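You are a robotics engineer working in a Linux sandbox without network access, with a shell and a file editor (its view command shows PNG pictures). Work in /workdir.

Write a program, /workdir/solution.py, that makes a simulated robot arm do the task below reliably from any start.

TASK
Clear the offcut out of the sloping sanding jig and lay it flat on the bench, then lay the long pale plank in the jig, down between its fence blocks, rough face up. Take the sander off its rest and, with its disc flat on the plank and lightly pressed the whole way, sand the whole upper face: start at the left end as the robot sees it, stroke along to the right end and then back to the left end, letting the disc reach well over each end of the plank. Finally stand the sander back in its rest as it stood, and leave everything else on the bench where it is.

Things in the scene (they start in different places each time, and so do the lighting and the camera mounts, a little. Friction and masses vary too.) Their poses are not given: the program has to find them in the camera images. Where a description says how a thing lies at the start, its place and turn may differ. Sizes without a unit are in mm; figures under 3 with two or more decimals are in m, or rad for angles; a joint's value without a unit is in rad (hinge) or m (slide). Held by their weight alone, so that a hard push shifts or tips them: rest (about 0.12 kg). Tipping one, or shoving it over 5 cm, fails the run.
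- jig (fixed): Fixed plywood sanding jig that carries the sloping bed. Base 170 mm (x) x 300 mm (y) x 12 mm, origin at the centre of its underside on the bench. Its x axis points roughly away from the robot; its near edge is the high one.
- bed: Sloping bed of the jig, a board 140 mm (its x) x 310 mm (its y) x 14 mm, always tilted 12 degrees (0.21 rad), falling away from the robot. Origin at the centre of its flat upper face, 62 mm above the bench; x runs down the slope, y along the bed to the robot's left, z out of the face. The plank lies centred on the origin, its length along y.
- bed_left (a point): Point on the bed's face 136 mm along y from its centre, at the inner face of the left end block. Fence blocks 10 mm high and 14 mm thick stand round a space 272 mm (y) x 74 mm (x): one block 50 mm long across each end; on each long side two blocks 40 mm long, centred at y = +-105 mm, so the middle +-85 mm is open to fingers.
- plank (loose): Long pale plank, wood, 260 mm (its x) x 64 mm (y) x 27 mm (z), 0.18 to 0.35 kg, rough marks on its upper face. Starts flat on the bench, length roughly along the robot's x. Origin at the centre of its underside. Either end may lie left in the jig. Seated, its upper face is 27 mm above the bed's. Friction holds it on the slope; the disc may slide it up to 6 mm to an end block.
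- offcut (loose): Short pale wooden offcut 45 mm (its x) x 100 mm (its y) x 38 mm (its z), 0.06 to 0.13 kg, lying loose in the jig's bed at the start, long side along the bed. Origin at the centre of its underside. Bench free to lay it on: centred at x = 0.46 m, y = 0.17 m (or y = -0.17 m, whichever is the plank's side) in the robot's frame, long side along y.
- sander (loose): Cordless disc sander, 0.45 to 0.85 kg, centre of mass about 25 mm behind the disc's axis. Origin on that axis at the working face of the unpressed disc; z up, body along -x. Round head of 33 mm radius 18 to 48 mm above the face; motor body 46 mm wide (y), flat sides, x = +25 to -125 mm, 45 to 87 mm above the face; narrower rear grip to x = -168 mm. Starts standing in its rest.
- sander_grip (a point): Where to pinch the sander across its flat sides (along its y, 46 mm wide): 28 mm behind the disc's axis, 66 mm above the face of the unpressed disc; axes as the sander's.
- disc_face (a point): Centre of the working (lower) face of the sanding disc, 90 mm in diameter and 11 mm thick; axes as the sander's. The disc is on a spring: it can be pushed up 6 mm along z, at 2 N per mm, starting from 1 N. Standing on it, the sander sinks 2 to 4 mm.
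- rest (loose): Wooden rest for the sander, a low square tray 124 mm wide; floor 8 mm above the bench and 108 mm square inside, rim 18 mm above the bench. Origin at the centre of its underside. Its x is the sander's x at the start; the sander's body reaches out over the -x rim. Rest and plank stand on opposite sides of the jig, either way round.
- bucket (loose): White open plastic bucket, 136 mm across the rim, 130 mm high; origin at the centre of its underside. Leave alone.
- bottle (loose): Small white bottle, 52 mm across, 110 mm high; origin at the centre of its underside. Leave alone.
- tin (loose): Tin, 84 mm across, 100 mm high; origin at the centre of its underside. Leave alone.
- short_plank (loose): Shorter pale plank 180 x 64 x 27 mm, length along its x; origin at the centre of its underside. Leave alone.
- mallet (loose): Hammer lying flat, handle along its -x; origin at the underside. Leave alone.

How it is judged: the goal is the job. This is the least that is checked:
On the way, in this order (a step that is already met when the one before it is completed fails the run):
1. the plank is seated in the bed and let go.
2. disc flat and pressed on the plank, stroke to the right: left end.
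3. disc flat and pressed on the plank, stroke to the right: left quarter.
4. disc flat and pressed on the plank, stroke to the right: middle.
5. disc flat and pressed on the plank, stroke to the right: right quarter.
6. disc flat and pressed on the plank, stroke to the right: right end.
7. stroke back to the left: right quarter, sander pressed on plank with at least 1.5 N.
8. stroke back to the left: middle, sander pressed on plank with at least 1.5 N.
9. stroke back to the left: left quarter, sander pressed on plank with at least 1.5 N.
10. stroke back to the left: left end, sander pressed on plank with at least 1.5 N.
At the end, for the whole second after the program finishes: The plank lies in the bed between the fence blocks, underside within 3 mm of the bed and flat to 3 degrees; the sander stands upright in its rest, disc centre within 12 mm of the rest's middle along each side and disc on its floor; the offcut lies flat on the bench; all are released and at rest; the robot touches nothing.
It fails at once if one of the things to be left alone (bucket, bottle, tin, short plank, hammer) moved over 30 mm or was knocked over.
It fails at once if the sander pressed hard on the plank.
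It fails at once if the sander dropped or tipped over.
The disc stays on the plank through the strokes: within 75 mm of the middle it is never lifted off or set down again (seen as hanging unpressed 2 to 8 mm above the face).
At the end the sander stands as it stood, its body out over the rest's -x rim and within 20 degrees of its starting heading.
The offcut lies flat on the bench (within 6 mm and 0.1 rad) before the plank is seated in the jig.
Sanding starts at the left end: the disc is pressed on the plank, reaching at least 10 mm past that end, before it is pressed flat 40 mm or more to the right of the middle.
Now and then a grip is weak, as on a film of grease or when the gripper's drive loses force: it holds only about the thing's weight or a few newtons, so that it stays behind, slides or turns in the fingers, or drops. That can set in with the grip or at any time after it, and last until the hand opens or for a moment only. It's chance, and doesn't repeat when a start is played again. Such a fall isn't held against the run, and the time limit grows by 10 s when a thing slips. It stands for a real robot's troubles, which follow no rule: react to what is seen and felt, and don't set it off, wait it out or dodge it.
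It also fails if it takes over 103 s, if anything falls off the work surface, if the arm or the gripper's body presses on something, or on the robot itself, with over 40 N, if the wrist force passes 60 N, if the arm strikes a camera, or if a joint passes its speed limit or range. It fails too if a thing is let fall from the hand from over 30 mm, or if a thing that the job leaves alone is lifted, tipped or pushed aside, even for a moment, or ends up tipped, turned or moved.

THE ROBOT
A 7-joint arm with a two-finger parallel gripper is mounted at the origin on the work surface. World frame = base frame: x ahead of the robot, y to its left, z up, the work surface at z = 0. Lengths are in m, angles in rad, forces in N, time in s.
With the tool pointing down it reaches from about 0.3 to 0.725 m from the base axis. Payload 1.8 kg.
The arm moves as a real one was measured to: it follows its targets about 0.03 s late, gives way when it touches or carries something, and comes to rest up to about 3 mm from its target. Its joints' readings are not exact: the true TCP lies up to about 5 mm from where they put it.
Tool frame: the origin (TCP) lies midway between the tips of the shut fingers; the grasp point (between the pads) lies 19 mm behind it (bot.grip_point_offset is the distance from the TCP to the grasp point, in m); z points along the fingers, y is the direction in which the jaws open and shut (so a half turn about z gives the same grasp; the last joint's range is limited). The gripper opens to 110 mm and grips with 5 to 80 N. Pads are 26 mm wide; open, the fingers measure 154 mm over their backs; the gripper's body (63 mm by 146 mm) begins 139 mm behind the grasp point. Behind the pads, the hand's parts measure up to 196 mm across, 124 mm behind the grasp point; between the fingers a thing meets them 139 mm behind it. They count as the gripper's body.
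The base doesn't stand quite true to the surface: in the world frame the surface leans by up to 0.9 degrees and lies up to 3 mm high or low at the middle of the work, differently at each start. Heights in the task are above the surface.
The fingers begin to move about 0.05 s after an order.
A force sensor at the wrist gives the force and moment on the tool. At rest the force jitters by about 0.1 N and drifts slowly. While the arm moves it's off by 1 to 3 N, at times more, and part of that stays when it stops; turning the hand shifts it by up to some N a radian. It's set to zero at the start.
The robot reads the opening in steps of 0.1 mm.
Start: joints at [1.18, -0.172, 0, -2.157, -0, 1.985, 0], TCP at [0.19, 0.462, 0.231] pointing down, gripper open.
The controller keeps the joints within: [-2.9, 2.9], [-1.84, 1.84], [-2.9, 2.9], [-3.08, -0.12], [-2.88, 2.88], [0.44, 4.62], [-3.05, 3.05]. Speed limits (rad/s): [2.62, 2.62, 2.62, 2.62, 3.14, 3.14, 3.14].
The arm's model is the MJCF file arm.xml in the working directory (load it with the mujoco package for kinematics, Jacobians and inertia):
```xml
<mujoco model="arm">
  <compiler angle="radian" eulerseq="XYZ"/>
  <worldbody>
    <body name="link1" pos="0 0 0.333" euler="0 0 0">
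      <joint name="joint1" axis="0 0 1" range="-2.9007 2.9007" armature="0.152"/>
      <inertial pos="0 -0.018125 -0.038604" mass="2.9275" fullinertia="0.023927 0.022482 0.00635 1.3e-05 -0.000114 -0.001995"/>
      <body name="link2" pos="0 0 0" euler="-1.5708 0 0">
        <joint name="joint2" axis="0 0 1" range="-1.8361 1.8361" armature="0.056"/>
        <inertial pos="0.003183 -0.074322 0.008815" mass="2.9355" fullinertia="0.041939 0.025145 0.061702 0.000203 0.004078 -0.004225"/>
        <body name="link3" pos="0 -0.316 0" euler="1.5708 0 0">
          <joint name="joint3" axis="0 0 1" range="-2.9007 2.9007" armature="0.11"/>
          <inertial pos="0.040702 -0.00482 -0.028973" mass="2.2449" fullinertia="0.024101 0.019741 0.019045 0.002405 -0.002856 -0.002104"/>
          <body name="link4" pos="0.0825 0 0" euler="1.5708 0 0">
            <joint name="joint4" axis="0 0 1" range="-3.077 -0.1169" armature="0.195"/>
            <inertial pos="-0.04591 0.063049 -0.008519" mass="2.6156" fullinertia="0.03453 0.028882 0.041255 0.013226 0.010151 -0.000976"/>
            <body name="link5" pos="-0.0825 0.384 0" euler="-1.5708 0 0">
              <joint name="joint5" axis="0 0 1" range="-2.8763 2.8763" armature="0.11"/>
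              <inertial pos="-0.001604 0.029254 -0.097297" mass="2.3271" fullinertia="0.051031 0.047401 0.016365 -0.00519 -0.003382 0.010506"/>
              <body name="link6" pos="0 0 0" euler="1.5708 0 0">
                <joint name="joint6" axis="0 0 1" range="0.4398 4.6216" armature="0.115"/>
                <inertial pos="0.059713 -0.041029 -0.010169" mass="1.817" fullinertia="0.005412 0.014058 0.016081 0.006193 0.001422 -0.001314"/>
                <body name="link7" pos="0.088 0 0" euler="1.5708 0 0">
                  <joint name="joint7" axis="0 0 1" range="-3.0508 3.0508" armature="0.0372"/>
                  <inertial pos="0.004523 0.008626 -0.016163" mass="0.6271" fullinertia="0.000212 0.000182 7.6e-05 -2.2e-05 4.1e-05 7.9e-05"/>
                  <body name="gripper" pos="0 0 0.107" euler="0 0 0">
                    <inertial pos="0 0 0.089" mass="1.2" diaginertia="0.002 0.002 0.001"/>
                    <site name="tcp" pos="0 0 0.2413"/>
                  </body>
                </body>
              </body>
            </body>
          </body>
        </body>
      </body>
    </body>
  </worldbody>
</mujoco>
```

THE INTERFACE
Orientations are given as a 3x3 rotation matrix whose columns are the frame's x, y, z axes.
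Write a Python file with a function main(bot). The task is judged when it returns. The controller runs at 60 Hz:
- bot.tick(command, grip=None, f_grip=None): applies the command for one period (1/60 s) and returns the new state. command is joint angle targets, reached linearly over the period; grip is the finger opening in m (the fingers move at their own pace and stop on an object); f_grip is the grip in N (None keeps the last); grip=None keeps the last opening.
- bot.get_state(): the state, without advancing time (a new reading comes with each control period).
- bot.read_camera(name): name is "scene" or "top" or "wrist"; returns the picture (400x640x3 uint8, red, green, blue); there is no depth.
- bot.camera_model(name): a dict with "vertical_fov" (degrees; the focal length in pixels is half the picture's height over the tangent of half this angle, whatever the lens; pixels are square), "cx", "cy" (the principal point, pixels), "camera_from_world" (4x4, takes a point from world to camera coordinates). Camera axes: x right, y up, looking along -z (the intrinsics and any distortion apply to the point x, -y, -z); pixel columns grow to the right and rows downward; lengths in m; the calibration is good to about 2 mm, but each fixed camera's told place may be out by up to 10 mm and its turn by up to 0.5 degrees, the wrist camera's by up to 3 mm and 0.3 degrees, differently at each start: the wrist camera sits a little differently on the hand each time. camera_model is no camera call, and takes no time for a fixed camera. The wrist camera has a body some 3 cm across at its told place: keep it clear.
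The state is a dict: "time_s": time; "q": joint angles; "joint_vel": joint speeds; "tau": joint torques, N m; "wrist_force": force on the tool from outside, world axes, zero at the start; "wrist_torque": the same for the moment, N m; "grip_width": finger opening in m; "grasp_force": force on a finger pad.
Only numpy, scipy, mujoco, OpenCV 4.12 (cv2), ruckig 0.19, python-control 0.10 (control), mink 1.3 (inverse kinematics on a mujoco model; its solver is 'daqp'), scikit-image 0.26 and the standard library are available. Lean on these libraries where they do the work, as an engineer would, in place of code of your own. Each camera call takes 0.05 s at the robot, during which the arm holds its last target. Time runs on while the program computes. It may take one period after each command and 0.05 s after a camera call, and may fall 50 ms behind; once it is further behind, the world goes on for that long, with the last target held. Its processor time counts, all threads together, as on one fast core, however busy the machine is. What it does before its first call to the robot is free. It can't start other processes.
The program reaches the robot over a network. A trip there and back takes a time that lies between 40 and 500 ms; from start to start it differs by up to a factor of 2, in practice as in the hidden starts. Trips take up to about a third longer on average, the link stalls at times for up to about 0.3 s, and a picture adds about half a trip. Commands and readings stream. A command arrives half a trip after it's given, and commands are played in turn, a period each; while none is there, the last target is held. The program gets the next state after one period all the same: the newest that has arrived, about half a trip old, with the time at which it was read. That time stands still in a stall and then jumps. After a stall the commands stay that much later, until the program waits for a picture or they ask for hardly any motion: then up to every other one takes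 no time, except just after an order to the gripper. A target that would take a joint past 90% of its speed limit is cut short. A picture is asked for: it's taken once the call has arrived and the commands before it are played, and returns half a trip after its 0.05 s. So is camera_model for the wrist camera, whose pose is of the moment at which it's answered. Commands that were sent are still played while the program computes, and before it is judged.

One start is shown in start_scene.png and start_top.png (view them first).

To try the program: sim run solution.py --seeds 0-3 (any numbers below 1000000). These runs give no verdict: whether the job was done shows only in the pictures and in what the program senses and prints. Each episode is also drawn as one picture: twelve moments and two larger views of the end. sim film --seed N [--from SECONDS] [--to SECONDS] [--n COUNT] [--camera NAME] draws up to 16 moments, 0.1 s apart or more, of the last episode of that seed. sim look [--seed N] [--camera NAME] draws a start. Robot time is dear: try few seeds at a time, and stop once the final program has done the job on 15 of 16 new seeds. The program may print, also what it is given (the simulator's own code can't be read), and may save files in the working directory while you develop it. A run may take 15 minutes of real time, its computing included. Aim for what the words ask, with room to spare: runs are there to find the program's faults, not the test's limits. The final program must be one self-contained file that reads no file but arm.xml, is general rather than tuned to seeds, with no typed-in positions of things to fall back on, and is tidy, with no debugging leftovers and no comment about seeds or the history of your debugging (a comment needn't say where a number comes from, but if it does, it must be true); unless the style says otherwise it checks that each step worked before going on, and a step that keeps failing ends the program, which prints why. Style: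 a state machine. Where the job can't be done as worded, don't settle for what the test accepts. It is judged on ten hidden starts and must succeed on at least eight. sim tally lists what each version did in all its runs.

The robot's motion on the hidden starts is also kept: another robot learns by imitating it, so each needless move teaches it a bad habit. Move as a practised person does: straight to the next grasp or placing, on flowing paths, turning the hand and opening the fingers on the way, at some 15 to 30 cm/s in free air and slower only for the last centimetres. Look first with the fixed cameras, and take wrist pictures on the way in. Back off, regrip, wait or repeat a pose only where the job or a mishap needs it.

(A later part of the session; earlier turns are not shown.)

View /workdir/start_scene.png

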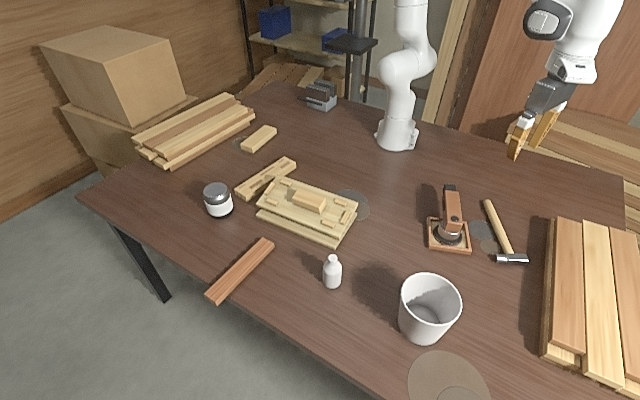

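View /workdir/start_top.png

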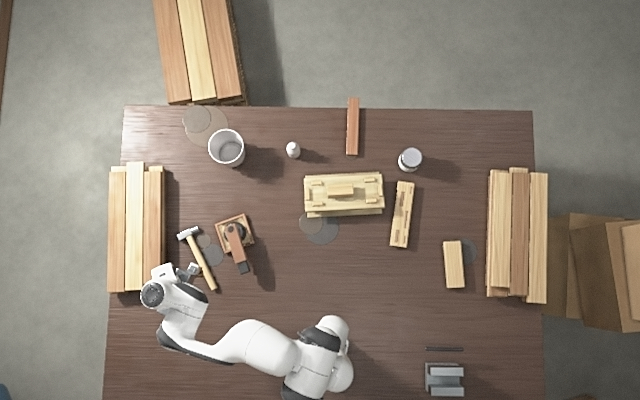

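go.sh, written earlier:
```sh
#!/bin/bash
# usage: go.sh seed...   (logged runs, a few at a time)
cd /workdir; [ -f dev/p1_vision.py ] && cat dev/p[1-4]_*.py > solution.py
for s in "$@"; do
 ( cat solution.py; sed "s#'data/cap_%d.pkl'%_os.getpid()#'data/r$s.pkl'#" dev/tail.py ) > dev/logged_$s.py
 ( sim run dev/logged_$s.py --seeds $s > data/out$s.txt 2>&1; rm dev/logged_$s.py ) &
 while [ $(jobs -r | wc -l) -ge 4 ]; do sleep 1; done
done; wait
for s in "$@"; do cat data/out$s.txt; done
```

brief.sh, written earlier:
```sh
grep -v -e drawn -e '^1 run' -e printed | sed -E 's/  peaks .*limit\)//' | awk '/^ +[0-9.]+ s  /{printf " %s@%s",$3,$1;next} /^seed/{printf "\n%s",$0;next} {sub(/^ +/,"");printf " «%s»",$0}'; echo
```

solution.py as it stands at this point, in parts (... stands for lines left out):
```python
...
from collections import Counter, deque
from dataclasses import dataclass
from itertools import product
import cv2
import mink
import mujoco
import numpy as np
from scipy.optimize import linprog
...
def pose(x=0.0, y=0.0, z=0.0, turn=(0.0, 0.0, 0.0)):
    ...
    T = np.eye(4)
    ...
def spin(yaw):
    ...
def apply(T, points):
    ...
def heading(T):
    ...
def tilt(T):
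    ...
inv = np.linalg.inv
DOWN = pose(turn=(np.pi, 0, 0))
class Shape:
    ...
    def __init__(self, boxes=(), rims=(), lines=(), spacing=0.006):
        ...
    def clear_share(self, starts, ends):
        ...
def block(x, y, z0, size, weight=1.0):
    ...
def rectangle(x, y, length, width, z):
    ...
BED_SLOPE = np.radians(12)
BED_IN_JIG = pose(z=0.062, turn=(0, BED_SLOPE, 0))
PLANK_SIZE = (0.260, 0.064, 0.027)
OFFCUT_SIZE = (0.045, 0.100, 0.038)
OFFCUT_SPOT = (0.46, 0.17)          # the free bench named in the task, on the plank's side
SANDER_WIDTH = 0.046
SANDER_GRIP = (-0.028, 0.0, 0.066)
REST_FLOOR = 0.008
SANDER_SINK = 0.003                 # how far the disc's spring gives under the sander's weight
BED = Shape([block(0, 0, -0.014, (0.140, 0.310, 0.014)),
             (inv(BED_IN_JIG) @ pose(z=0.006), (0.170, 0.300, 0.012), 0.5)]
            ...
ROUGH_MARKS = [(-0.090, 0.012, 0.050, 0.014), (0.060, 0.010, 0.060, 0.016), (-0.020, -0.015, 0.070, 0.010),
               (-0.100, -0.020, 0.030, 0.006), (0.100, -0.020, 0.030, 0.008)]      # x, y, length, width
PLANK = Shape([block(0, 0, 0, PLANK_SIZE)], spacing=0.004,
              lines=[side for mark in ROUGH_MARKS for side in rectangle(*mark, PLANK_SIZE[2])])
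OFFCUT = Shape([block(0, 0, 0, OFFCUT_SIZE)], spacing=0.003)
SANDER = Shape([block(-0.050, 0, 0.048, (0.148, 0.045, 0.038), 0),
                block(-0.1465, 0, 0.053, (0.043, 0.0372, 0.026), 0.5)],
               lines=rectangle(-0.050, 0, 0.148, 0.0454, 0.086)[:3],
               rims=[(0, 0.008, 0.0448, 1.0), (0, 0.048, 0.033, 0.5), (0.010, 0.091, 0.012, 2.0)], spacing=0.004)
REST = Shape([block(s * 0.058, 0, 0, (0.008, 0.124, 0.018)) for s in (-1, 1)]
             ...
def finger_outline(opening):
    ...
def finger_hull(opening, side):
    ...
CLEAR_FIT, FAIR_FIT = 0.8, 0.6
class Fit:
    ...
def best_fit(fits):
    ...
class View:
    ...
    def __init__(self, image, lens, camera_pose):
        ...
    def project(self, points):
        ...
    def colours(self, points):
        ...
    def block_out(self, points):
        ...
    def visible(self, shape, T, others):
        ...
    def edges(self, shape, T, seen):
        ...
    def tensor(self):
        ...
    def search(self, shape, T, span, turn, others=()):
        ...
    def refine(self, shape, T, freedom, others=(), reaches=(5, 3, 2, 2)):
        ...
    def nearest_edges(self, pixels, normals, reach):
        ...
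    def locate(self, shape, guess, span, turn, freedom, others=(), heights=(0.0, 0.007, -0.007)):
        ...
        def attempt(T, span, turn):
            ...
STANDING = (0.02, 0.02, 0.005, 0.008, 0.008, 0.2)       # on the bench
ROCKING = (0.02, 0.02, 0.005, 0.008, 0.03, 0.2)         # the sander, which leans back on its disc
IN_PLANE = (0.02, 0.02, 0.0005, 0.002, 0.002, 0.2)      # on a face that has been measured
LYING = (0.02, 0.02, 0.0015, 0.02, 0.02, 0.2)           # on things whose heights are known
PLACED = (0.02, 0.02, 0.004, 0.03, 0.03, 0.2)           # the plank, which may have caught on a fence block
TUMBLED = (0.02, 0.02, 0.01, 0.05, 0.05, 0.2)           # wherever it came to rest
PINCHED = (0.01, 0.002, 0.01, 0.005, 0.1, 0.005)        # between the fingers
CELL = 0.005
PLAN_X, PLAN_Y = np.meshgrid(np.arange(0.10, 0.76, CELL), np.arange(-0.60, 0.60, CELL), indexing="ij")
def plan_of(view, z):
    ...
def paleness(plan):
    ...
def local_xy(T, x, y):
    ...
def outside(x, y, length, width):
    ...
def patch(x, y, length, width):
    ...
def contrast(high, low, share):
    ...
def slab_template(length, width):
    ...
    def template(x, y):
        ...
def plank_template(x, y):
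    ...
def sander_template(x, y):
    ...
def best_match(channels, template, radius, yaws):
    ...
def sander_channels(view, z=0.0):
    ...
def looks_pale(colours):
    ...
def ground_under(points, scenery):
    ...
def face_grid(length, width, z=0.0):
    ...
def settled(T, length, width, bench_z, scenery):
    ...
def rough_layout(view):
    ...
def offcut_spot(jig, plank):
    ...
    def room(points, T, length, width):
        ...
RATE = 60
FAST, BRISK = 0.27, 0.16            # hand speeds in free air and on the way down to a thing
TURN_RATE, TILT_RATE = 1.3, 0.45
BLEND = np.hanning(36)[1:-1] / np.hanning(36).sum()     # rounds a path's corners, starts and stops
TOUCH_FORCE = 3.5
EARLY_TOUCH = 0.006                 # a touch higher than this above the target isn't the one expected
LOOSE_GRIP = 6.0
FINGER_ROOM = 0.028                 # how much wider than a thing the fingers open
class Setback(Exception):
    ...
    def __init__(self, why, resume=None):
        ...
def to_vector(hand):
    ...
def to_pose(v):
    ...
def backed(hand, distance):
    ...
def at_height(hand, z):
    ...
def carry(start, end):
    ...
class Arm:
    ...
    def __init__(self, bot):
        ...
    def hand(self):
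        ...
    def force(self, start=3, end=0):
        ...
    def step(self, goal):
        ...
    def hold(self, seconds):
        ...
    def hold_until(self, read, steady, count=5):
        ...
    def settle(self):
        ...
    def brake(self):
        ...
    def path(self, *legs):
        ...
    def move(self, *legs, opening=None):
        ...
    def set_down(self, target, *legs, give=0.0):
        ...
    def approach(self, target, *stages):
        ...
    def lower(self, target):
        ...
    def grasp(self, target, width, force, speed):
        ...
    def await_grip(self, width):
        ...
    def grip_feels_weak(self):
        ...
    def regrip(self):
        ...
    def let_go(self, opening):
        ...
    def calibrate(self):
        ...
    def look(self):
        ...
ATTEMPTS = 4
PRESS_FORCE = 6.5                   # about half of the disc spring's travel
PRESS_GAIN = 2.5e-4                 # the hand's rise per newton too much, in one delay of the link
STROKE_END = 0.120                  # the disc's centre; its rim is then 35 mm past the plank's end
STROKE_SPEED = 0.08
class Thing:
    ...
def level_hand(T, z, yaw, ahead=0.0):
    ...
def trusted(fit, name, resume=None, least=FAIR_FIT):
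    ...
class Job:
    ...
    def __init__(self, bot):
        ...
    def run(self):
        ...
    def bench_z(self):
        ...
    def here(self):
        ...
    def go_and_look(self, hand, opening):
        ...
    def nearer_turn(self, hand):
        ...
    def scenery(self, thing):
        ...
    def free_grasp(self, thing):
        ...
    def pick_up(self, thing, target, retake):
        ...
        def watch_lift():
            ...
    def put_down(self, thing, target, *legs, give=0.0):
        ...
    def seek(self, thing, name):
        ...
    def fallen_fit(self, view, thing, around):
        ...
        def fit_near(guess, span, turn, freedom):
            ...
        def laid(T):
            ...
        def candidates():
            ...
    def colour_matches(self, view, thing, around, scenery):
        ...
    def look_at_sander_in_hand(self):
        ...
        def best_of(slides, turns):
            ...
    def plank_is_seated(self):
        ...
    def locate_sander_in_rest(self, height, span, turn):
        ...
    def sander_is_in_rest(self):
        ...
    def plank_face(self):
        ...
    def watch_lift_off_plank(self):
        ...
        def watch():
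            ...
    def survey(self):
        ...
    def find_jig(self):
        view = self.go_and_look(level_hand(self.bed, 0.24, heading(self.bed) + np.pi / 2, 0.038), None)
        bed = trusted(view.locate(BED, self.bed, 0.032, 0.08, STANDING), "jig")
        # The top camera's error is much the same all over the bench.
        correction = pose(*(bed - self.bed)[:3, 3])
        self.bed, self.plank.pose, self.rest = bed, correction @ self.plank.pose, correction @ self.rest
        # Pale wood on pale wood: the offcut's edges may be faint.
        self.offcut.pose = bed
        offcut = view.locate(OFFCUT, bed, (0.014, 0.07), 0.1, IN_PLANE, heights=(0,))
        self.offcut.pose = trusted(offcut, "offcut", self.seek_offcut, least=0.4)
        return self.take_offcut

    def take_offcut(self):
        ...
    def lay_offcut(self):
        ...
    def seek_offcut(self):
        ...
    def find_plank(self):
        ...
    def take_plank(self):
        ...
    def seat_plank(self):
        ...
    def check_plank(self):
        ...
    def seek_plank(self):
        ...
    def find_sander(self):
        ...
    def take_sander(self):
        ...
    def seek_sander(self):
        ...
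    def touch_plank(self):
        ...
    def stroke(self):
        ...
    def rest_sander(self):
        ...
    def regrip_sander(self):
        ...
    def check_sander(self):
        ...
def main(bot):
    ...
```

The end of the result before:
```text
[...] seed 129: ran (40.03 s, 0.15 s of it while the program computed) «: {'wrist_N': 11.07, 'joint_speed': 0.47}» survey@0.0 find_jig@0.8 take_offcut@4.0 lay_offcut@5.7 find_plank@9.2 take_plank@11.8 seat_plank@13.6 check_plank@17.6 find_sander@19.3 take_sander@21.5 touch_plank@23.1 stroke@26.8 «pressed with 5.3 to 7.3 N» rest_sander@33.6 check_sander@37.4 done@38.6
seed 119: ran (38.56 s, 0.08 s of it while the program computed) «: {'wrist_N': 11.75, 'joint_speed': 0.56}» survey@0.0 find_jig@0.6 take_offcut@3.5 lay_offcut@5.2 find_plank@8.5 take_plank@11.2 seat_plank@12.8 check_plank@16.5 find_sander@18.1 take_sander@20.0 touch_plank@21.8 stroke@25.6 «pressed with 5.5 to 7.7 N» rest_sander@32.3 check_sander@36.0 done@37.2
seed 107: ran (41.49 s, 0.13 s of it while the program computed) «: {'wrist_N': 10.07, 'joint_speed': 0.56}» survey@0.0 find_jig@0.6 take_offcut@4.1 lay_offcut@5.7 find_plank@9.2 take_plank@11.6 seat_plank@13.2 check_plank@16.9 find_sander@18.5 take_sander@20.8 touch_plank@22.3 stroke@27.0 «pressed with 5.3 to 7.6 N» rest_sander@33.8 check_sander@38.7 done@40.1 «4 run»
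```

```bash
cd /workdir && cat data/o.txt | tail -30; sim tally | tail -15; sim film --seed 135 --from 13 --to 18 --n 12 --camera top
```

```text
     21.8 s  touch_plank
     25.6 s  stroke
             pressed with 5.5 to 7.7 N
     32.3 s  rest_sander
     36.0 s  check_sander
     37.2 s  done
seed 107: ran (41.49 s, 0.13 s of it while the program computed)
  peaks (forces smoothed over 0.04 s; joint_speed as a share of its limit): {'wrist_N': 10.07, 'joint_speed': 0.56}
  printed:
      0.0 s  survey
      0.6 s  find_jig
      4.1 s  take_offcut
      5.7 s  lay_offcut
      9.2 s  find_plank
     11.6 s  take_plank
     13.2 s  seat_plank
     16.9 s  check_plank
     18.5 s  find_sander
     20.8 s  take_sander
     22.3 s  touch_plank
     27.0 s  stroke
             pressed with 5.3 to 7.6 N
     33.8 s  rest_sander
     38.7 s  check_sander
     40.1 s  done
seed 107 drawn, picture: /workdir/pics/film_55_107.png
seed 119 drawn, picture: /workdir/pics/film_55_119.png
seed 129 drawn, picture: /workdir/pics/film_55_129.png
seed 135 drawn, picture: /workdir/pics/film_55_135.png
4 run
versions 1-21: 40 runs
version 22, dev/logged_21.py: 1 runs, on seeds 21; peak wrist force 19 N, highest fall 73 mm, largest shift of a thing to be left alone 0 mm
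version 23, dev/logged_20.py: 1 runs, on seeds 20; peak wrist force 13 N, highest fall 10 mm, largest shift of a thing to be left alone 207 mm
version 24, dev/logged_21.py: 1 runs, on seeds 21; peak wrist force 18 N, highest fall 63 mm, largest shift of a thing to be left alone 0 mm
version 25, dev/logged_23.py: 1 runs, on seeds 23; peak wrist force 20 N, highest fall 26 mm, largest shift of a thing to be left alone 0 mm
version 26, dev/logged_24.py: 1 runs, on seeds 24; peak wrist force 18 N, highest fall 20 mm, largest shift of a thing to be left alone 0 mm
version 27, dev/logged_22.py: 1 runs, on seeds 22; peak wrist force 11 N, highest fall 48 mm, largest shift of a thing to be left alone 0 mm
version 28, dev/logged_27.py: 1 runs, on seeds 27; peak wrist force 14 N, highest fall 0 mm, largest shift of a thing to be left alone 0 mm
version 29, dev/logged_28.py: 1 runs, on seeds 28; peak wrist force 12 N, highest fall 0 mm, largest shift of a thing to be left alone 0 mm
version 30, dev/logged_26.py: 1 runs, on seeds 26; peak wrist force 12 N, highest fall 0 mm, largest shift of a thing to be left alone 0 mm
version 31, dev/logged_25.py: 1 runs, on seeds 25; peak wrist force 14 N, highest fall 63 mm, largest shift of a thing to be left alone 0 mm
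version 32, dev/logged_25.py: 1 runs, on seeds 25; peak wrist force 19 N, highest fall 57 mm, largest shift of a thing to be left alone 0 mm
version 33, solution.py as it stands: 4 runs, on seeds 107,119,129,135; peak wrist force 15 N, highest fall 0 mm, largest shift of a thing to be left alone 0 mm
picture: /workdir/pics/part_2_135.png
```

View /workdir/pics/part_2_135.png

View /workdir/pics/film_55_119.png

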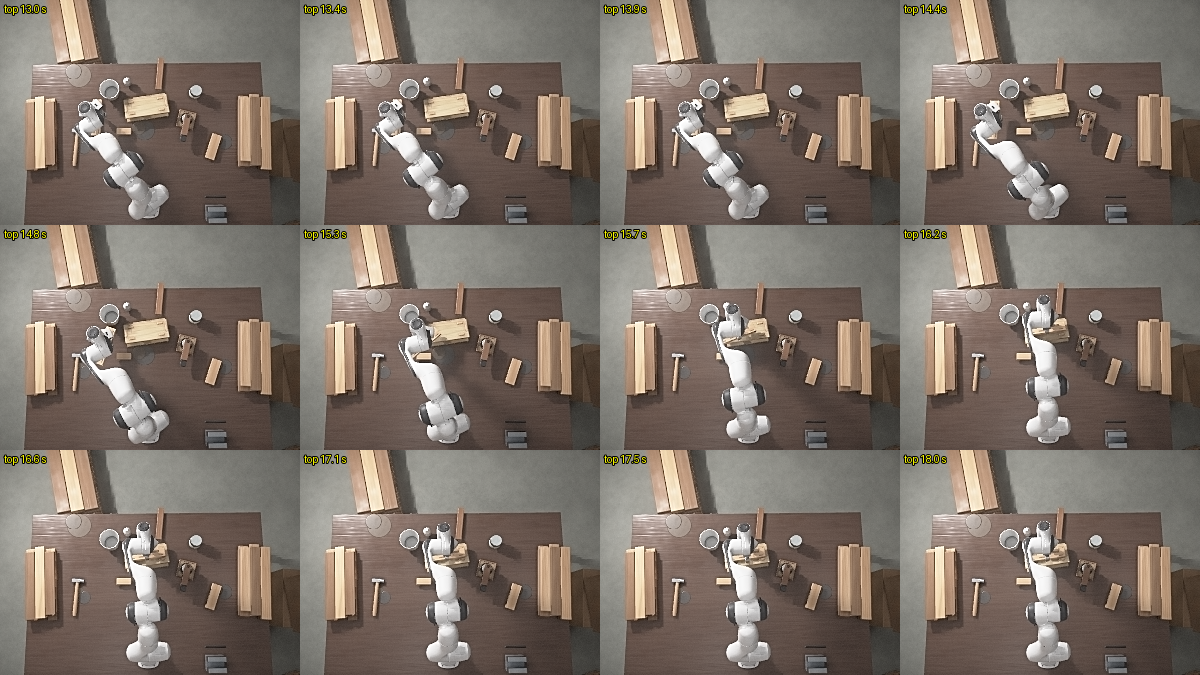

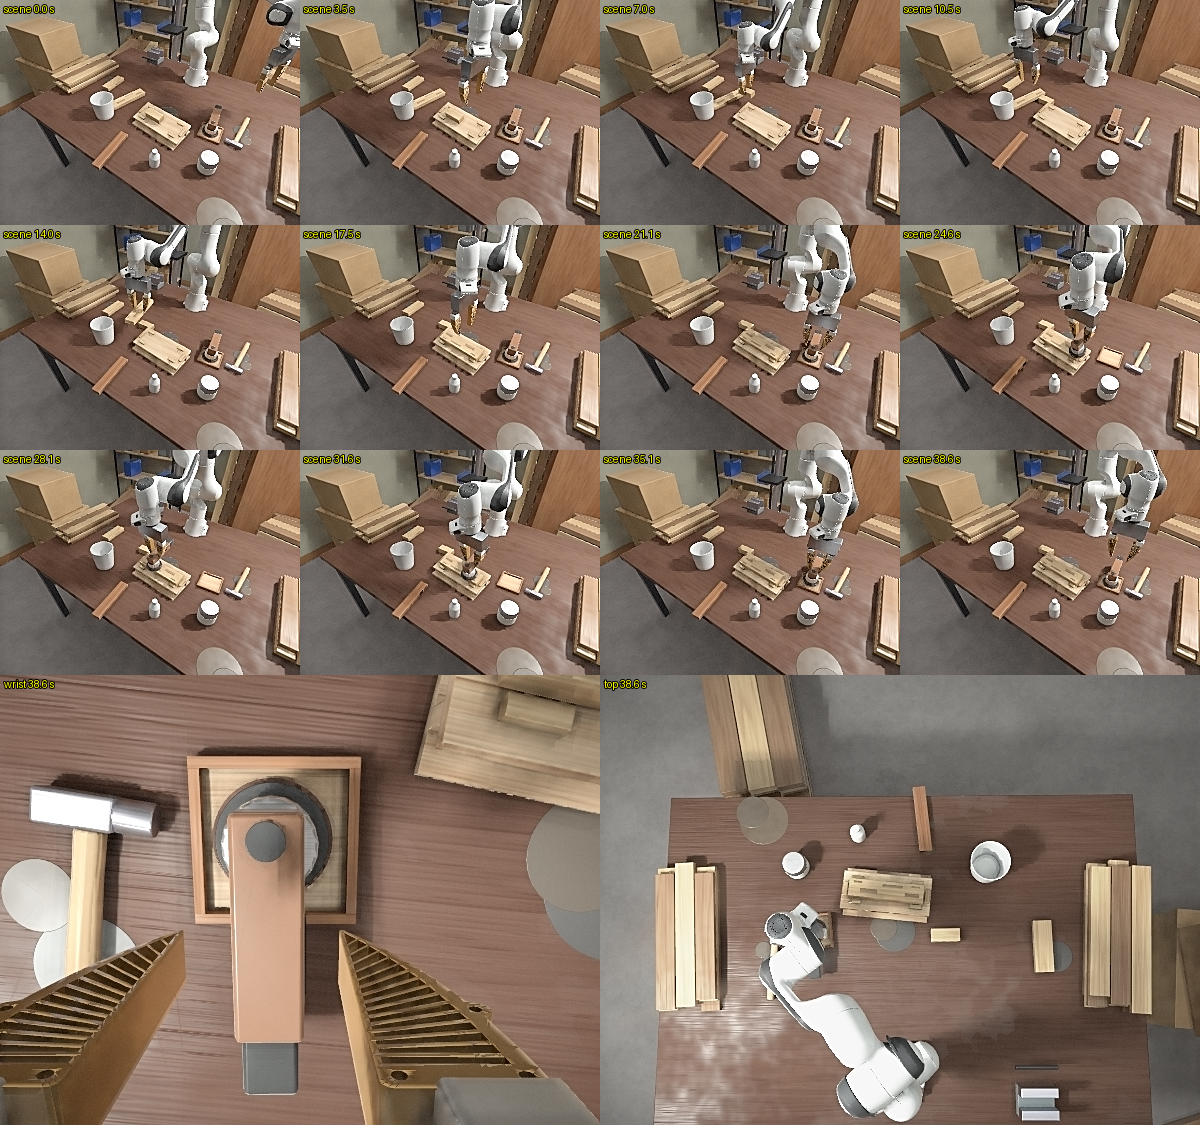

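```bash
cd /workdir && awk 'length>120{print FILENAME": "FNR}' solution.py; python - <<'E'
import ast,re
s=open('solution.py').read();t=ast.parse(s)
names={n.name for n in ast.walk(t) if isinstance(n,(ast.FunctionDef,ast.ClassDef))}|{x.id for n in t.body if isinstance(n,ast.Assign) for tg in n.targets for x in ast.walk(tg) if isinstance(x,ast.Name)}
print([n for n in names if len(re.findall(r'\b'+n+r'\b',s))<2]); print(re.findall(r'(?i).*(?:seed|debug|todo).*',s))
E
sim run solution.py --seeds 200-203 2>&1 | tee data/f1.txt | bash dev/brief.sh; grep drawn data/f1.txt
```

```text
['main']
[]

seed 200: ran (42.73 s, 0.21 s of it while the program computed) «: {'wrist_N': 12.92, 'joint_speed': 0.52}» survey@0.0 find_jig@0.7 take_offcut@3.9 lay_offcut@5.6 find_plank@9.0 take_plank@11.5 seat_plank@13.1 check_plank@17.2 find_sander@19.0 take_sander@21.3 touch_plank@22.8 stroke@27.9 «pressed with 5.2 to 7.2 N» rest_sander@34.7 check_sander@39.9 done@41.4
seed 201: ran (42.71 s, 0.53 s of it while the program computed) «: {'wrist_N': 19.67, 'joint_speed': 0.52}» survey@0.0 find_jig@0.7 «the offcut isn't clear in the wrist picture» seek_offcut@3.9 take_offcut@5.0 lay_offcut@7.8 find_plank@11.8 take_plank@14.6 seat_plank@16.4 check_plank@20.4 find_sander@22.1 take_sander@24.1 touch_plank@25.7 stroke@29.6 «pressed with 5.3 to 7.1 N» rest_sander@36.3 check_sander@40.0 done@41.3
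seed 202: ran (41.06 s, 0.18 s of it while the program computed) «: {'wrist_N': 11.1, 'joint_speed': 0.56}» survey@0.0 find_jig@0.4 take_offcut@3.5 lay_offcut@5.2 «the grip went weak» take_offcut@6.5 lay_offcut@7.3 find_plank@10.8 take_plank@13.3 seat_plank@14.9 check_plank@18.6 find_sander@20.1 take_sander@22.3 touch_plank@24.0 stroke@27.9 «pressed with 5.3 to 7.3 N» rest_sander@34.7 check_sander@38.4 done@39.7
seed 203: ran (41.46 s, 0.35 s of it while the program computed) «: {'wrist_N': 12.47, 'joint_speed': 0.55}» survey@0.0 find_jig@0.7 take_offcut@4.0 lay_offcut@5.7 find_plank@9.1 take_plank@11.8 seat_plank@13.4 check_plank@17.6 find_sander@19.3 take_sander@21.3 touch_plank@23.0 stroke@27.7 «pressed with 5.2 to 7.7 N» rest_sander@34.5 check_sander@38.8 done@40.0 «4 run»
seed 200 drawn, picture: /workdir/pics/film_59_200.png
seed 201 drawn, picture: /workdir/pics/film_59_201.png
seed 202 drawn, picture: /workdir/pics/film_59_202.png
seed 203 drawn, picture: /workdir/pics/film_59_203.png
```

View /workdir/pics/film_59_201.png

```bash
cd /workdir && sim film --seed 201 --from 3.4 --to 9 --n 12 --camera wrist; sim tally | tail -1
```

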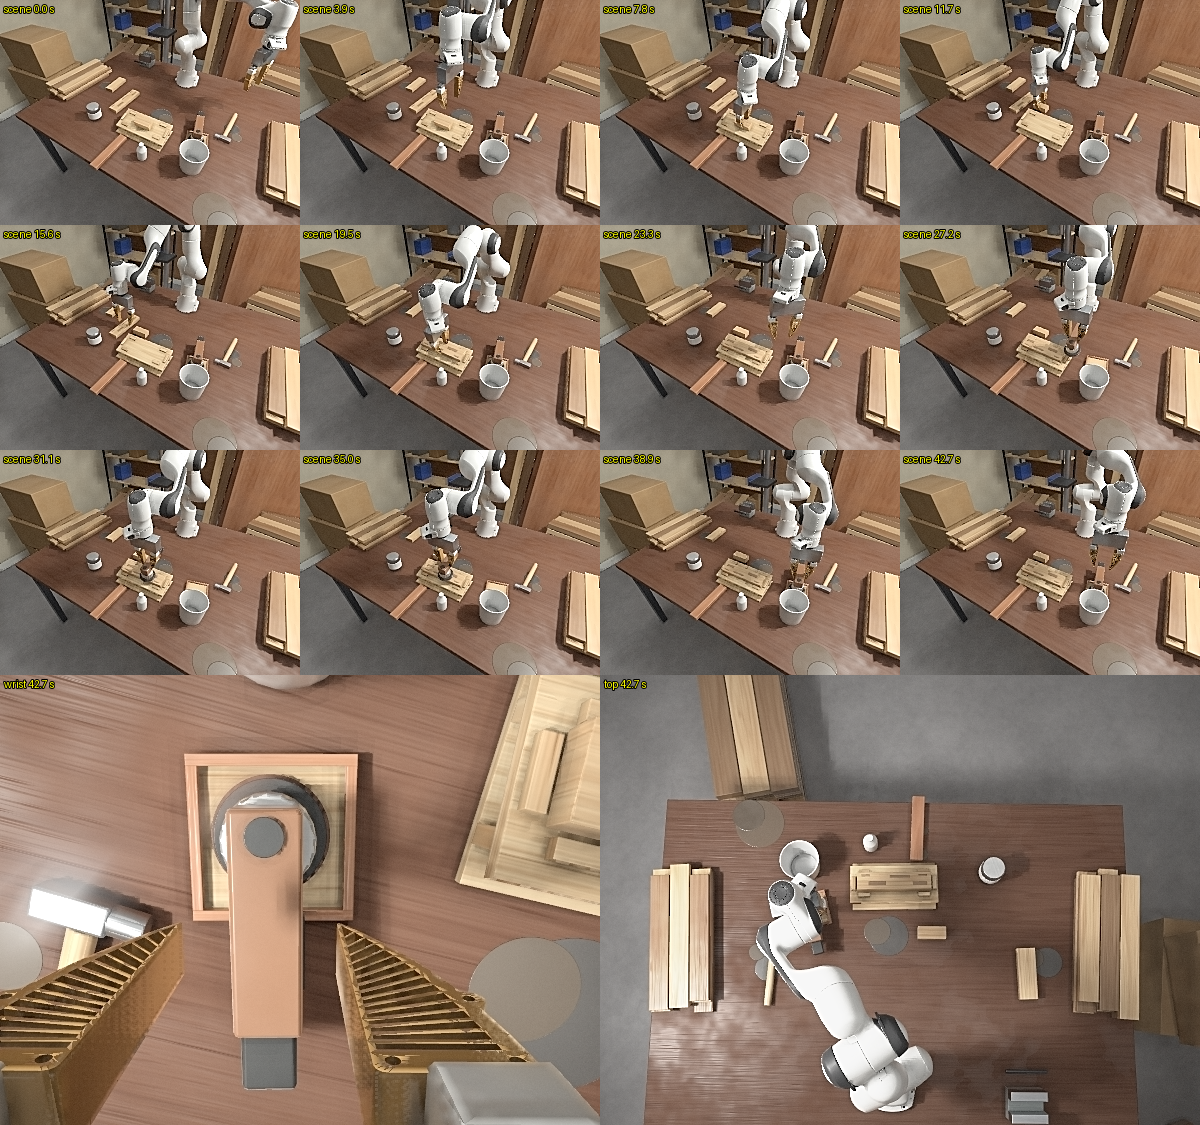

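```text
picture: /workdir/pics/part_3_201.png
version 33, solution.py as it stands: 8 runs, on seeds 107,119,129,135,200-203; peak wrist force 20 N, highest fall 0 mm, largest shift of a thing to be left alone 0 mm
```

View /workdir/pics/part_3_201.png

```bash
cd /workdir && cat dev/tail.py dev/show.py dev/show2.py dev/bench.py
```

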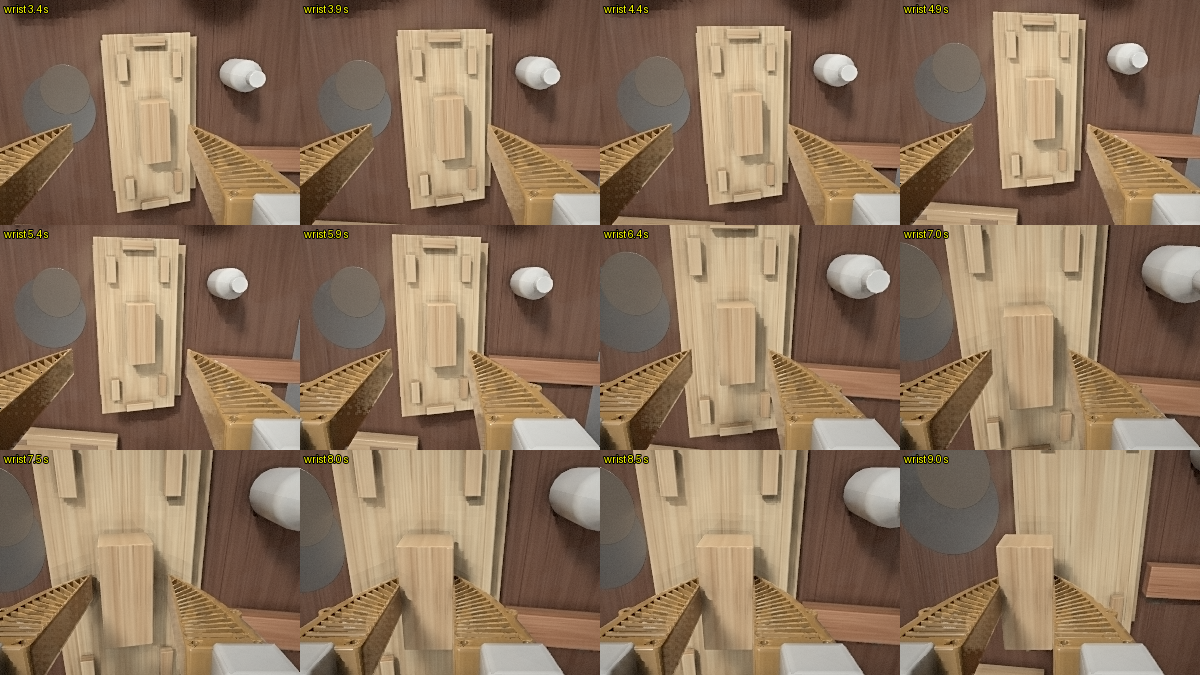

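```text

import pickle as _pk, os as _os, traceback as _tb, time as _tm
np.set_printoptions(precision=4,suppress=True,linewidth=200)
_L={'ticks':[],'pics':[],'fits':[],'out':[]}
_print=print
def print(*a):
    _L['out'].append(' '.join(map(str,a)));_print(*a)
_vi=View.__init__;_loc=View.locate;_look=Arm.look;_step=Arm.step
def _vinit(s,image,lens,cam):
    _vi(s,image,lens,cam);s.k=len(_L['pics']);_L['pics'].append(dict(image=image,lens=lens,cam=cam,blocked=s.blocked,n=len(_L['ticks'])))
def _locate(s,shape,guess,*a,**k):
    f=_loc(s,shape,guess,*a,**k);name=[n for n,v in globals().items() if v is shape]
    _L['fits'].append((s.k,name[0] if name else '?',guess,f.pose,f.support));return f
def _lk(s):
    v=_look(s);_L['pics'][-1].update(hand=s.hand(),state=s.state);return v
def _st(s,g):
    _step(s,g);_L['ticks'].append((g.copy(),s.state,s.opening))
View.__init__=_vinit;View.locate=_locate;Arm.look=_lk;Arm.step=_st
_sd=Arm.set_down
def _setdown(s,t,*a,**k):
    r=_sd(s,t,*a,**k);e=(inv(t)@s.hand())[:3,3]*1e3;print('   touch %.1f %.1f gap %.1f'%(e[0],e[1],-e[2]));return r
Arm.set_down=_setdown
_ps=Job.plank_is_seated
def _seated(s):
    b=s.bed
    print('   plank %.1f %.1f %.1f'%tuple((inv(b)@s.plank.pose)[:3,3]*1e3));return _ps(s)
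Job.plank_is_seated=_seated
_main=main
INJECT=[]
class _Proxy:
    # emulated faults: (state, delay s, kind, duration s)
    def __init__(s,b): s.b=b;s.n=0;s.cur=None;s.act=None;s.todo=list(INJECT)
    def __getattr__(s,k): return getattr(s.b,k)
    def tick(s,q,grip=None,f=None):
        cur=[l for l in _L['out'] if ' s  ' in l][-1]
        if cur!=s.cur: s.cur=cur;s.n=0
        s.n+=1
        for j in s.todo:
            if cur.endswith(' '+j[0]) and s.n>=j[1]*60 and not s.act:
                s.act=[j[2],j[3]*60,s.b.get_state()['grip_width']];s.todo.remove(j);print('   INJECT',j);break
        if s.act:
            s.act[1]-=1
            if grip: s.act=None
            else:
                if s.act[0]=='drop': grip=s.act[2]+.008
                elif s.act[0]=='grease':
                    st=dict(s.b.tick(q,.0458,f));st['grasp_force']=65.
                    if s.act[1]<=0: s.act=None
                    return st
                else: f=5
                if s.act[1]<=0: s.act=None
        return s.b.tick(q,grip,f)
def main(bot):
    try:_main(_Proxy(bot))
    except Exception:print(_tb.format_exc())
    finally:
        _L['top0']=bot.camera_model('top')['camera_from_world']
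        _pk.dump(_L,open('data/cap_%d.pkl'%_os.getpid(),'wb'))
import sys
exec(open('solution.py').read())
exec(open('dev/vt.py').read().split("if __name__")[0].split('\n',1)[1])
def load(s): return pickle.load(open(f'data/r{s}.pkl','rb'))
def view(p):
    v=View(p['image'],p['lens'],p['cam']);v.blocked=p['blocked'];return v
if __name__=='__main__':
  ims=[]
  for s in sys.argv[1:]:
    L=load(s)
    for k,p in enumerate(L['pics']):
        F=[f for f in L['fits'] if f[0]==k]
        if not F: continue
        for f in F: print(s,k,f[1],desc(Fit(f[3],f[4])),'from guess',(f[3]-f[2])[:3,3]*1e3)
        ims.append(draw(view(p),[(globals()[f[1]],f[3]) for f in F if f[1]!='?'])[:,240:880])
  while len(ims)%3: ims.append(ims[0]*0)
  cv2.imwrite('pics/m.png',np.vstack([np.hstack(ims[i:i+3]) for i in range(0,len(ims),3)])[...,::-1])
exec(open('dev/show.py').read().split("if __name__=='__main__':\n  ims")[0])
ims=[]
for a in sys.argv[1:]:
    s,ks=a.split(':');L=load(s)
    for k in map(int,ks.split(',')):
        F=[f for f in L['fits'] if f[0]==k];best={}
        for f in F:

            if f[1] not in best or f[4]>best[f[1]][4]:best[f[1]]=f
        for f in best.values():print(s,k,f[1],desc(Fit(f[3],f[4])))
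        ims.append(cv2.resize(draw(view(L['pics'][k]),[(globals()[f[1]],f[3]) for f in best.values()]),None,fx=.75,fy=.75,interpolation=cv2.INTER_AREA))
while len(ims)%2: ims.append(ims[0]*0)
cv2.imwrite('pics/m.png',np.vstack([np.hstack(ims[i:i+2]) for i in range(0,len(ims),2)])[...,::-1])
import sys,glob,pickle,time,os
os.environ['OMP_NUM_THREADS']='1';os.environ['OPENBLAS_NUM_THREADS']='1'
src=open('solution.py').read()
for r in sys.argv[2:]:
    a,b=r.split('=>');assert a in src,a;src=src.replace(a,b)
exec(src)
np.set_printoptions(precision=2,suppress=True,linewidth=200)
def view(p):
    v=View(p['image'],p['lens'],p['cam']);v.blocked=p['blocked'];return v
GT=pickle.load(open('data/gt.pk','rb')) if os.path.exists('data/gt.pk') else {}
rng=np.random.default_rng(0);U=lambda a:rng.uniform(-a,a)
res={'bed':[],'off':[]};tm={'bed':0,'off':0}
for f in sorted(glob.glob('data/r*.pkl')):
    L=pickle.load(open(f,'rb'));k,n,g,T,su=L['fits'][0];v=view(L['pics'][k]);key=(f,L['pics'][k]['image'].sum())
    if key not in GT:
        b=max((v.locate(BED,T@pose(U(.004),U(.004),U(.01)),.008,.03,STANDING,heights=(0,)) for _ in range(15)),key=lambda f:f.support);b=v.refine(BED,b.pose,STANDING)
        o=max((v.locate(OFFCUT,b.pose@pose(0,y),.006,.02,IN_PLANE,heights=(0,)) for y in np.arange(-.06,.061,.01)),key=lambda f:f.support)
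        GT[key]=b.pose,o.pose;print(f,b.support,o.support,(inv(b.pose)@o.pose)[:3,3]*1e3,(b.pose-T)[:3,3]*1e3)
    B,O=GT[key]
    for i in range(int(sys.argv[1])):
        guess=pose(B[0,3]+U(.026),B[1,3]+U(.026),B[2,3]-.062+U(.008))@spin(heading(B)+U(.055))@BED_IN_JIG
        t=time.process_time();b=v.locate(BED,guess,.032,.08,STANDING);tm['bed']+=time.process_time()-t
        e=inv(B)@b.pose;res['bed'].append((f,np.abs(e[:2,3]).max(),abs(e[2,3]),b.support))
        t=time.process_time();o=v.locate(OFFCUT,b.pose,(.014,.07),.1,IN_PLANE,heights=(0,));tm['off']+=time.process_time()-t
        e=inv(O)@o.pose;res['off'].append((f,np.abs(e[:2,3]).max(),abs(heading(e)),o.support))
pickle.dump(GT,open('data/gt.pk','wb')) if len(sys.argv)==2 else 0
for n,bad in (('bed',lambda r:r[1]>.0015 or r[2]>.003),('off',lambda r:r[1]>.004 or r[2]>.04)):
    R=res[n];B=[r for r in R if bad(r)];G=[r[3] for r in R if not bad(r)]
    print(sys.argv[2:],n,'bad %d/%d'%(len(B),len(R)),'good sup min %.2f med %.2f'%(min(G),np.median(G)),'t %.3f'%(tm[n]/len(R)),[(r[0][6:-4],round(r[1]*1e3,1).item(),round(r[2]*1e3,1).item(),round(r[3],2).item()) for r in B[:8]])
```

```bash
cd /workdir && bash dev/go.sh 201 | bash dev/brief.sh; python dev/show.py 201 | head -8; python dev/show2.py 201:2,3; python dev/bench.py 6
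```

View /workdir/pics/m.png

```text

seed 201: ran (44.95 s, 1.18 s of it while the program computed) «: {'wrist_N': 10.88, 'joint_speed': 0.53}» survey@0.0 find_jig@0.8 «the offcut isn't clear in the wrist picture» seek_offcut@3.9 take_offcut@8.2 lay_offcut@10.8 «touch -0.6 0.5 gap 3.1» find_plank@14.1 take_plank@16.7 seat_plank@18.4 «touch -0.3 0.3 gap 0.9» check_plank@22.6 «plank 0.9 -0.4 -1.2» find_sander@24.3 take_sander@26.3 touch_plank@27.9 «touch 0.5 0.3 gap -5.1» stroke@31.7 «pressed with 5.4 to 7.2 N» rest_sander@38.4 «touch 0.4 0.2 gap -4.9» check_sander@42.2 done@43.5
201 2 BED [630.55   5.75  61.64] [ 0.4  11.68  1.72] sup 0.77 from guess [15.55 -4.25 -0.36]
201 2 OFFCUT [629.88   6.6   61.74] [ 0.4  11.68  1.7 ] sup 0.30 from guess [-0.67  0.86  0.1 ]
201 3 OFFCUT [629.88   8.15  61.57] [ 0.56 11.8   2.28] sup 0.34 from guess [-0.67  2.4  -0.06]
201 3 OFFCUT [695.99 113.84  45.8 ] [ 8.72 39.48  8.63] sup 0.31 from guess [ -4.01 -21.16   1.89]
201 3 OFFCUT [698.16 112.14  47.92] [ 3.19 35.98  4.1 ] sup 0.00 from guess [ 2.17 -1.7  -1.61]
201 3 OFFCUT [629.9    7.98  61.22] [ 0.57 11.81  2.26] sup 0.35 from guess [-0.65  2.23 -0.11]
201 3 OFFCUT [629.9    7.95  61.21] [ 0.57 11.81  2.26] sup 0.36 from guess [ 0.01 -0.03 -0.26]
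201 3 OFFCUT [625.95 -62.    62.27] [-1.48 11.4  -7.86] sup 0.18 from guess [ -4.6  -17.74   0.99]
201 2 BED [630.55   5.75  61.64] [ 0.4  11.68  1.72] sup 0.77
201 2 OFFCUT [629.88   6.6   61.74] [ 0.4  11.68  1.7 ] sup 0.30
201 3 OFFCUT [584.58 -87.07  65.45] [-17.6   12.68   2.66] sup 0.58
data/r201.pkl 0.7649932295942944 0.2735108483099391 [-0.32  2.66 -0.02] [-0.27 -0.05  1.04]
data/r21.pkl 0.9613372085366584 0.6115888494046572 [-0.58 44.5   0.03] [ 0.04  0.07 -0.1 ]
data/r22.pkl 0.7862213885458263 0.8043996665398437 [ 0.97 44.04 -0.1 ] [ 0.    0.08 -0.41]
data/r23.pkl 0.8937126395344664 0.5251050315105037 [-0.46 31.17  0.  ] [-0.14  0.14  0.14]
data/r24.pkl 0.7756858785585546 0.4645350781961254 [-0.9   6.5  -0.04] [ 0.03 -0.06  0.24]
data/r25.pkl 0.9523234459604131 0.7205425634046537 [  0.4  -28.28  -0.1 ] [ 0.08 -0.06  0.44]
data/r26.pkl 0.9031601293826399 0.5935501581849085 [ 0.26  3.38 -0.06] [-0.    0.03  0.  ]
data/r27.pkl 0.9044062703730715 0.7255168366805179 [ 0.5  25.73 -0.1 ] [-0.2  -0.13  0.69]
data/r28.pkl 0.7164183826201186 0.5508073590676409 [ -0.51 -16.32  -0.06] [-0.12 -0.06  0.56]
[] bed bad 0/144 good sup min 0.73 med 0.85 t 0.088 []
[] off bad 0/144 good sup min 0.27 med 0.72 t 0.020 []
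Exception ignored on flushing sys.stdout:
BrokenPipeError: [Errno 32] Broken pipe
```

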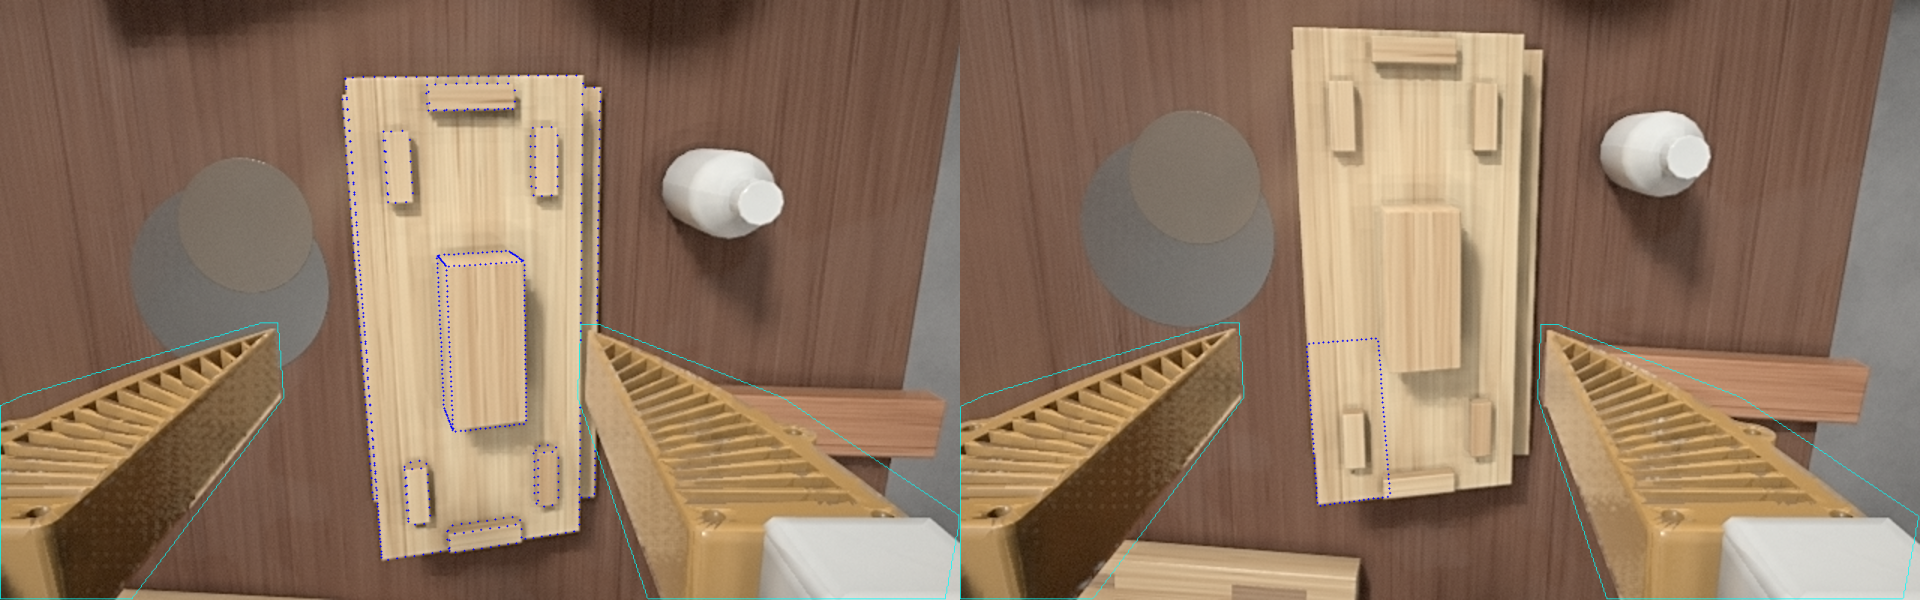

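```bash
cd /workdir && sed -i 's/self.seek_offcut, least=0.4)/self.seek_offcut, least=0.15)/; s/# Pale wood on pale wood: the offcut.s edges may be faint\./# Pale wood on pale wood: the offcut'"'"'s edges may be faint, but it can only be in the bed./' solution.py && grep -n -A3 "Pale wood on" solution.py
sim run solution.py --seeds 204-207 2>&1 | tee data/f2.txt | bash dev/brief.sh; sim run solution.py --seeds 208-211 2>&1 | tee data/f3.txt | bash dev/brief.sh; sim tally | tail -1
```

```text
1016:        # Pale wood on pale wood: the offcut's edges may be faint, but it can only be in the bed.
1017-        self.offcut.pose = bed
1018-        offcut = view.locate(OFFCUT, bed, (0.014, 0.07), 0.1, IN_PLANE, heights=(0,))
1019-        self.offcut.pose = trusted(offcut, "offcut", self.seek_offcut, least=0.15)

seed 204: ran (39.74 s, 0.21 s of it while the program computed) «: {'wrist_N': 11.49, 'joint_speed': 0.57}» survey@0.0 find_jig@0.5 take_offcut@3.8 lay_offcut@5.5 find_plank@8.8 take_plank@11.5 seat_plank@13.1 check_plank@17.2 find_sander@19.0 take_sander@21.2 touch_plank@22.8 stroke@26.6 «pressed with 5.6 to 7.4 N» rest_sander@33.4 check_sander@37.1 done@38.3
seed 205: ran (38.62 s, 0.12 s of it while the program computed) «: {'wrist_N': 13.59, 'joint_speed': 0.52}» survey@0.0 find_jig@0.5 take_offcut@3.7 lay_offcut@5.5 find_plank@8.9 take_plank@11.2 seat_plank@12.8 check_plank@17.1 find_sander@18.7 take_sander@20.6 touch_plank@22.3 stroke@25.8 «pressed with 5.5 to 7.4 N» rest_sander@32.5 check_sander@35.9 done@37.1
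seed 206: ran (38.7 s, 0.23 s of it while the program computed) «: {'wrist_N': 12.21, 'joint_speed': 0.54}» survey@0.0 find_jig@0.5 take_offcut@3.5 lay_offcut@5.3 find_plank@8.8 take_plank@11.5 seat_plank@13.1 check_plank@16.8 find_sander@18.3 take_sander@20.5 touch_plank@22.1 stroke@25.8 «pressed with 5.6 to 7.5 N» rest_sander@32.5 check_sander@36.1 done@37.3
seed 207: ran (42.67 s, 0.17 s of it while the program computed) «: {'wrist_N': 13.36, 'joint_speed': 0.49}» survey@0.0 find_jig@0.5 take_offcut@3.4 lay_offcut@5.1 «the grip went weak» take_offcut@7.0 lay_offcut@7.8 find_plank@11.3 take_plank@13.7 seat_plank@15.3 check_plank@18.7 find_sander@20.2 take_sander@22.3 touch_plank@23.8 stroke@28.6 «pressed with 5.4 to 7.3 N» rest_sander@35.4 check_sander@40.0 done@41.3 «4 run»

seed 208: ran (41.99 s, 0.18 s of it while the program computed) «: {'wrist_N': 13.48, 'joint_speed': 0.57}» survey@0.0 find_jig@0.8 take_offcut@3.6 lay_offcut@5.4 find_plank@8.6 take_plank@11.3 seat_plank@13.0 check_plank@16.3 find_sander@17.9 take_sander@20.5 touch_plank@22.1 stroke@27.2 «pressed with 5.4 to 7.1 N» rest_sander@33.9 check_sander@39.2 done@40.6
seed 209: ran (41.8 s, 0.13 s of it while the program computed) «: {'wrist_N': 11.98, 'joint_speed': 0.49}» survey@0.0 find_jig@0.7 take_offcut@4.0 lay_offcut@5.8 «the grip went weak» take_offcut@7.0 lay_offcut@7.9 find_plank@11.1 take_plank@13.4 seat_plank@15.1 check_plank@18.8 find_sander@20.4 take_sander@22.8 touch_plank@24.4 stroke@28.5 «pressed with 5.1 to 9.3 N» rest_sander@35.2 check_sander@39.2 done@40.4
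seed 210: ran (42.33 s, 0.25 s of it while the program computed) «: {'wrist_N': 9.79, 'joint_speed': 0.57}» survey@0.0 find_jig@0.9 take_offcut@4.0 lay_offcut@5.8 find_plank@9.5 take_plank@12.0 seat_plank@13.7 check_plank@17.7 find_sander@19.3 take_sander@21.5 touch_plank@23.1 stroke@28.1 «pressed with 5.0 to 7.2 N» rest_sander@34.8 check_sander@39.7 done@40.9
seed 211: ran (41.94 s, 0.26 s of it while the program computed) «: {'wrist_N': 17.48, 'joint_speed': 0.5}» survey@0.0 find_jig@0.7 take_offcut@3.8 lay_offcut@5.5 find_plank@9.1 take_plank@11.6 seat_plank@13.2 check_plank@16.9 find_sander@18.4 take_sander@20.8 touch_plank@22.4 stroke@27.4 «pressed with 5.1 to 7.2 N» rest_sander@34.1 check_sander@39.1 done@40.5 «4 run»
version 35, solution.py as it stands: 8 runs, on seeds 204-211; peak wrist force 18 N, highest fall 0 mm, largest shift of a thing to be left alone 0 mm
```

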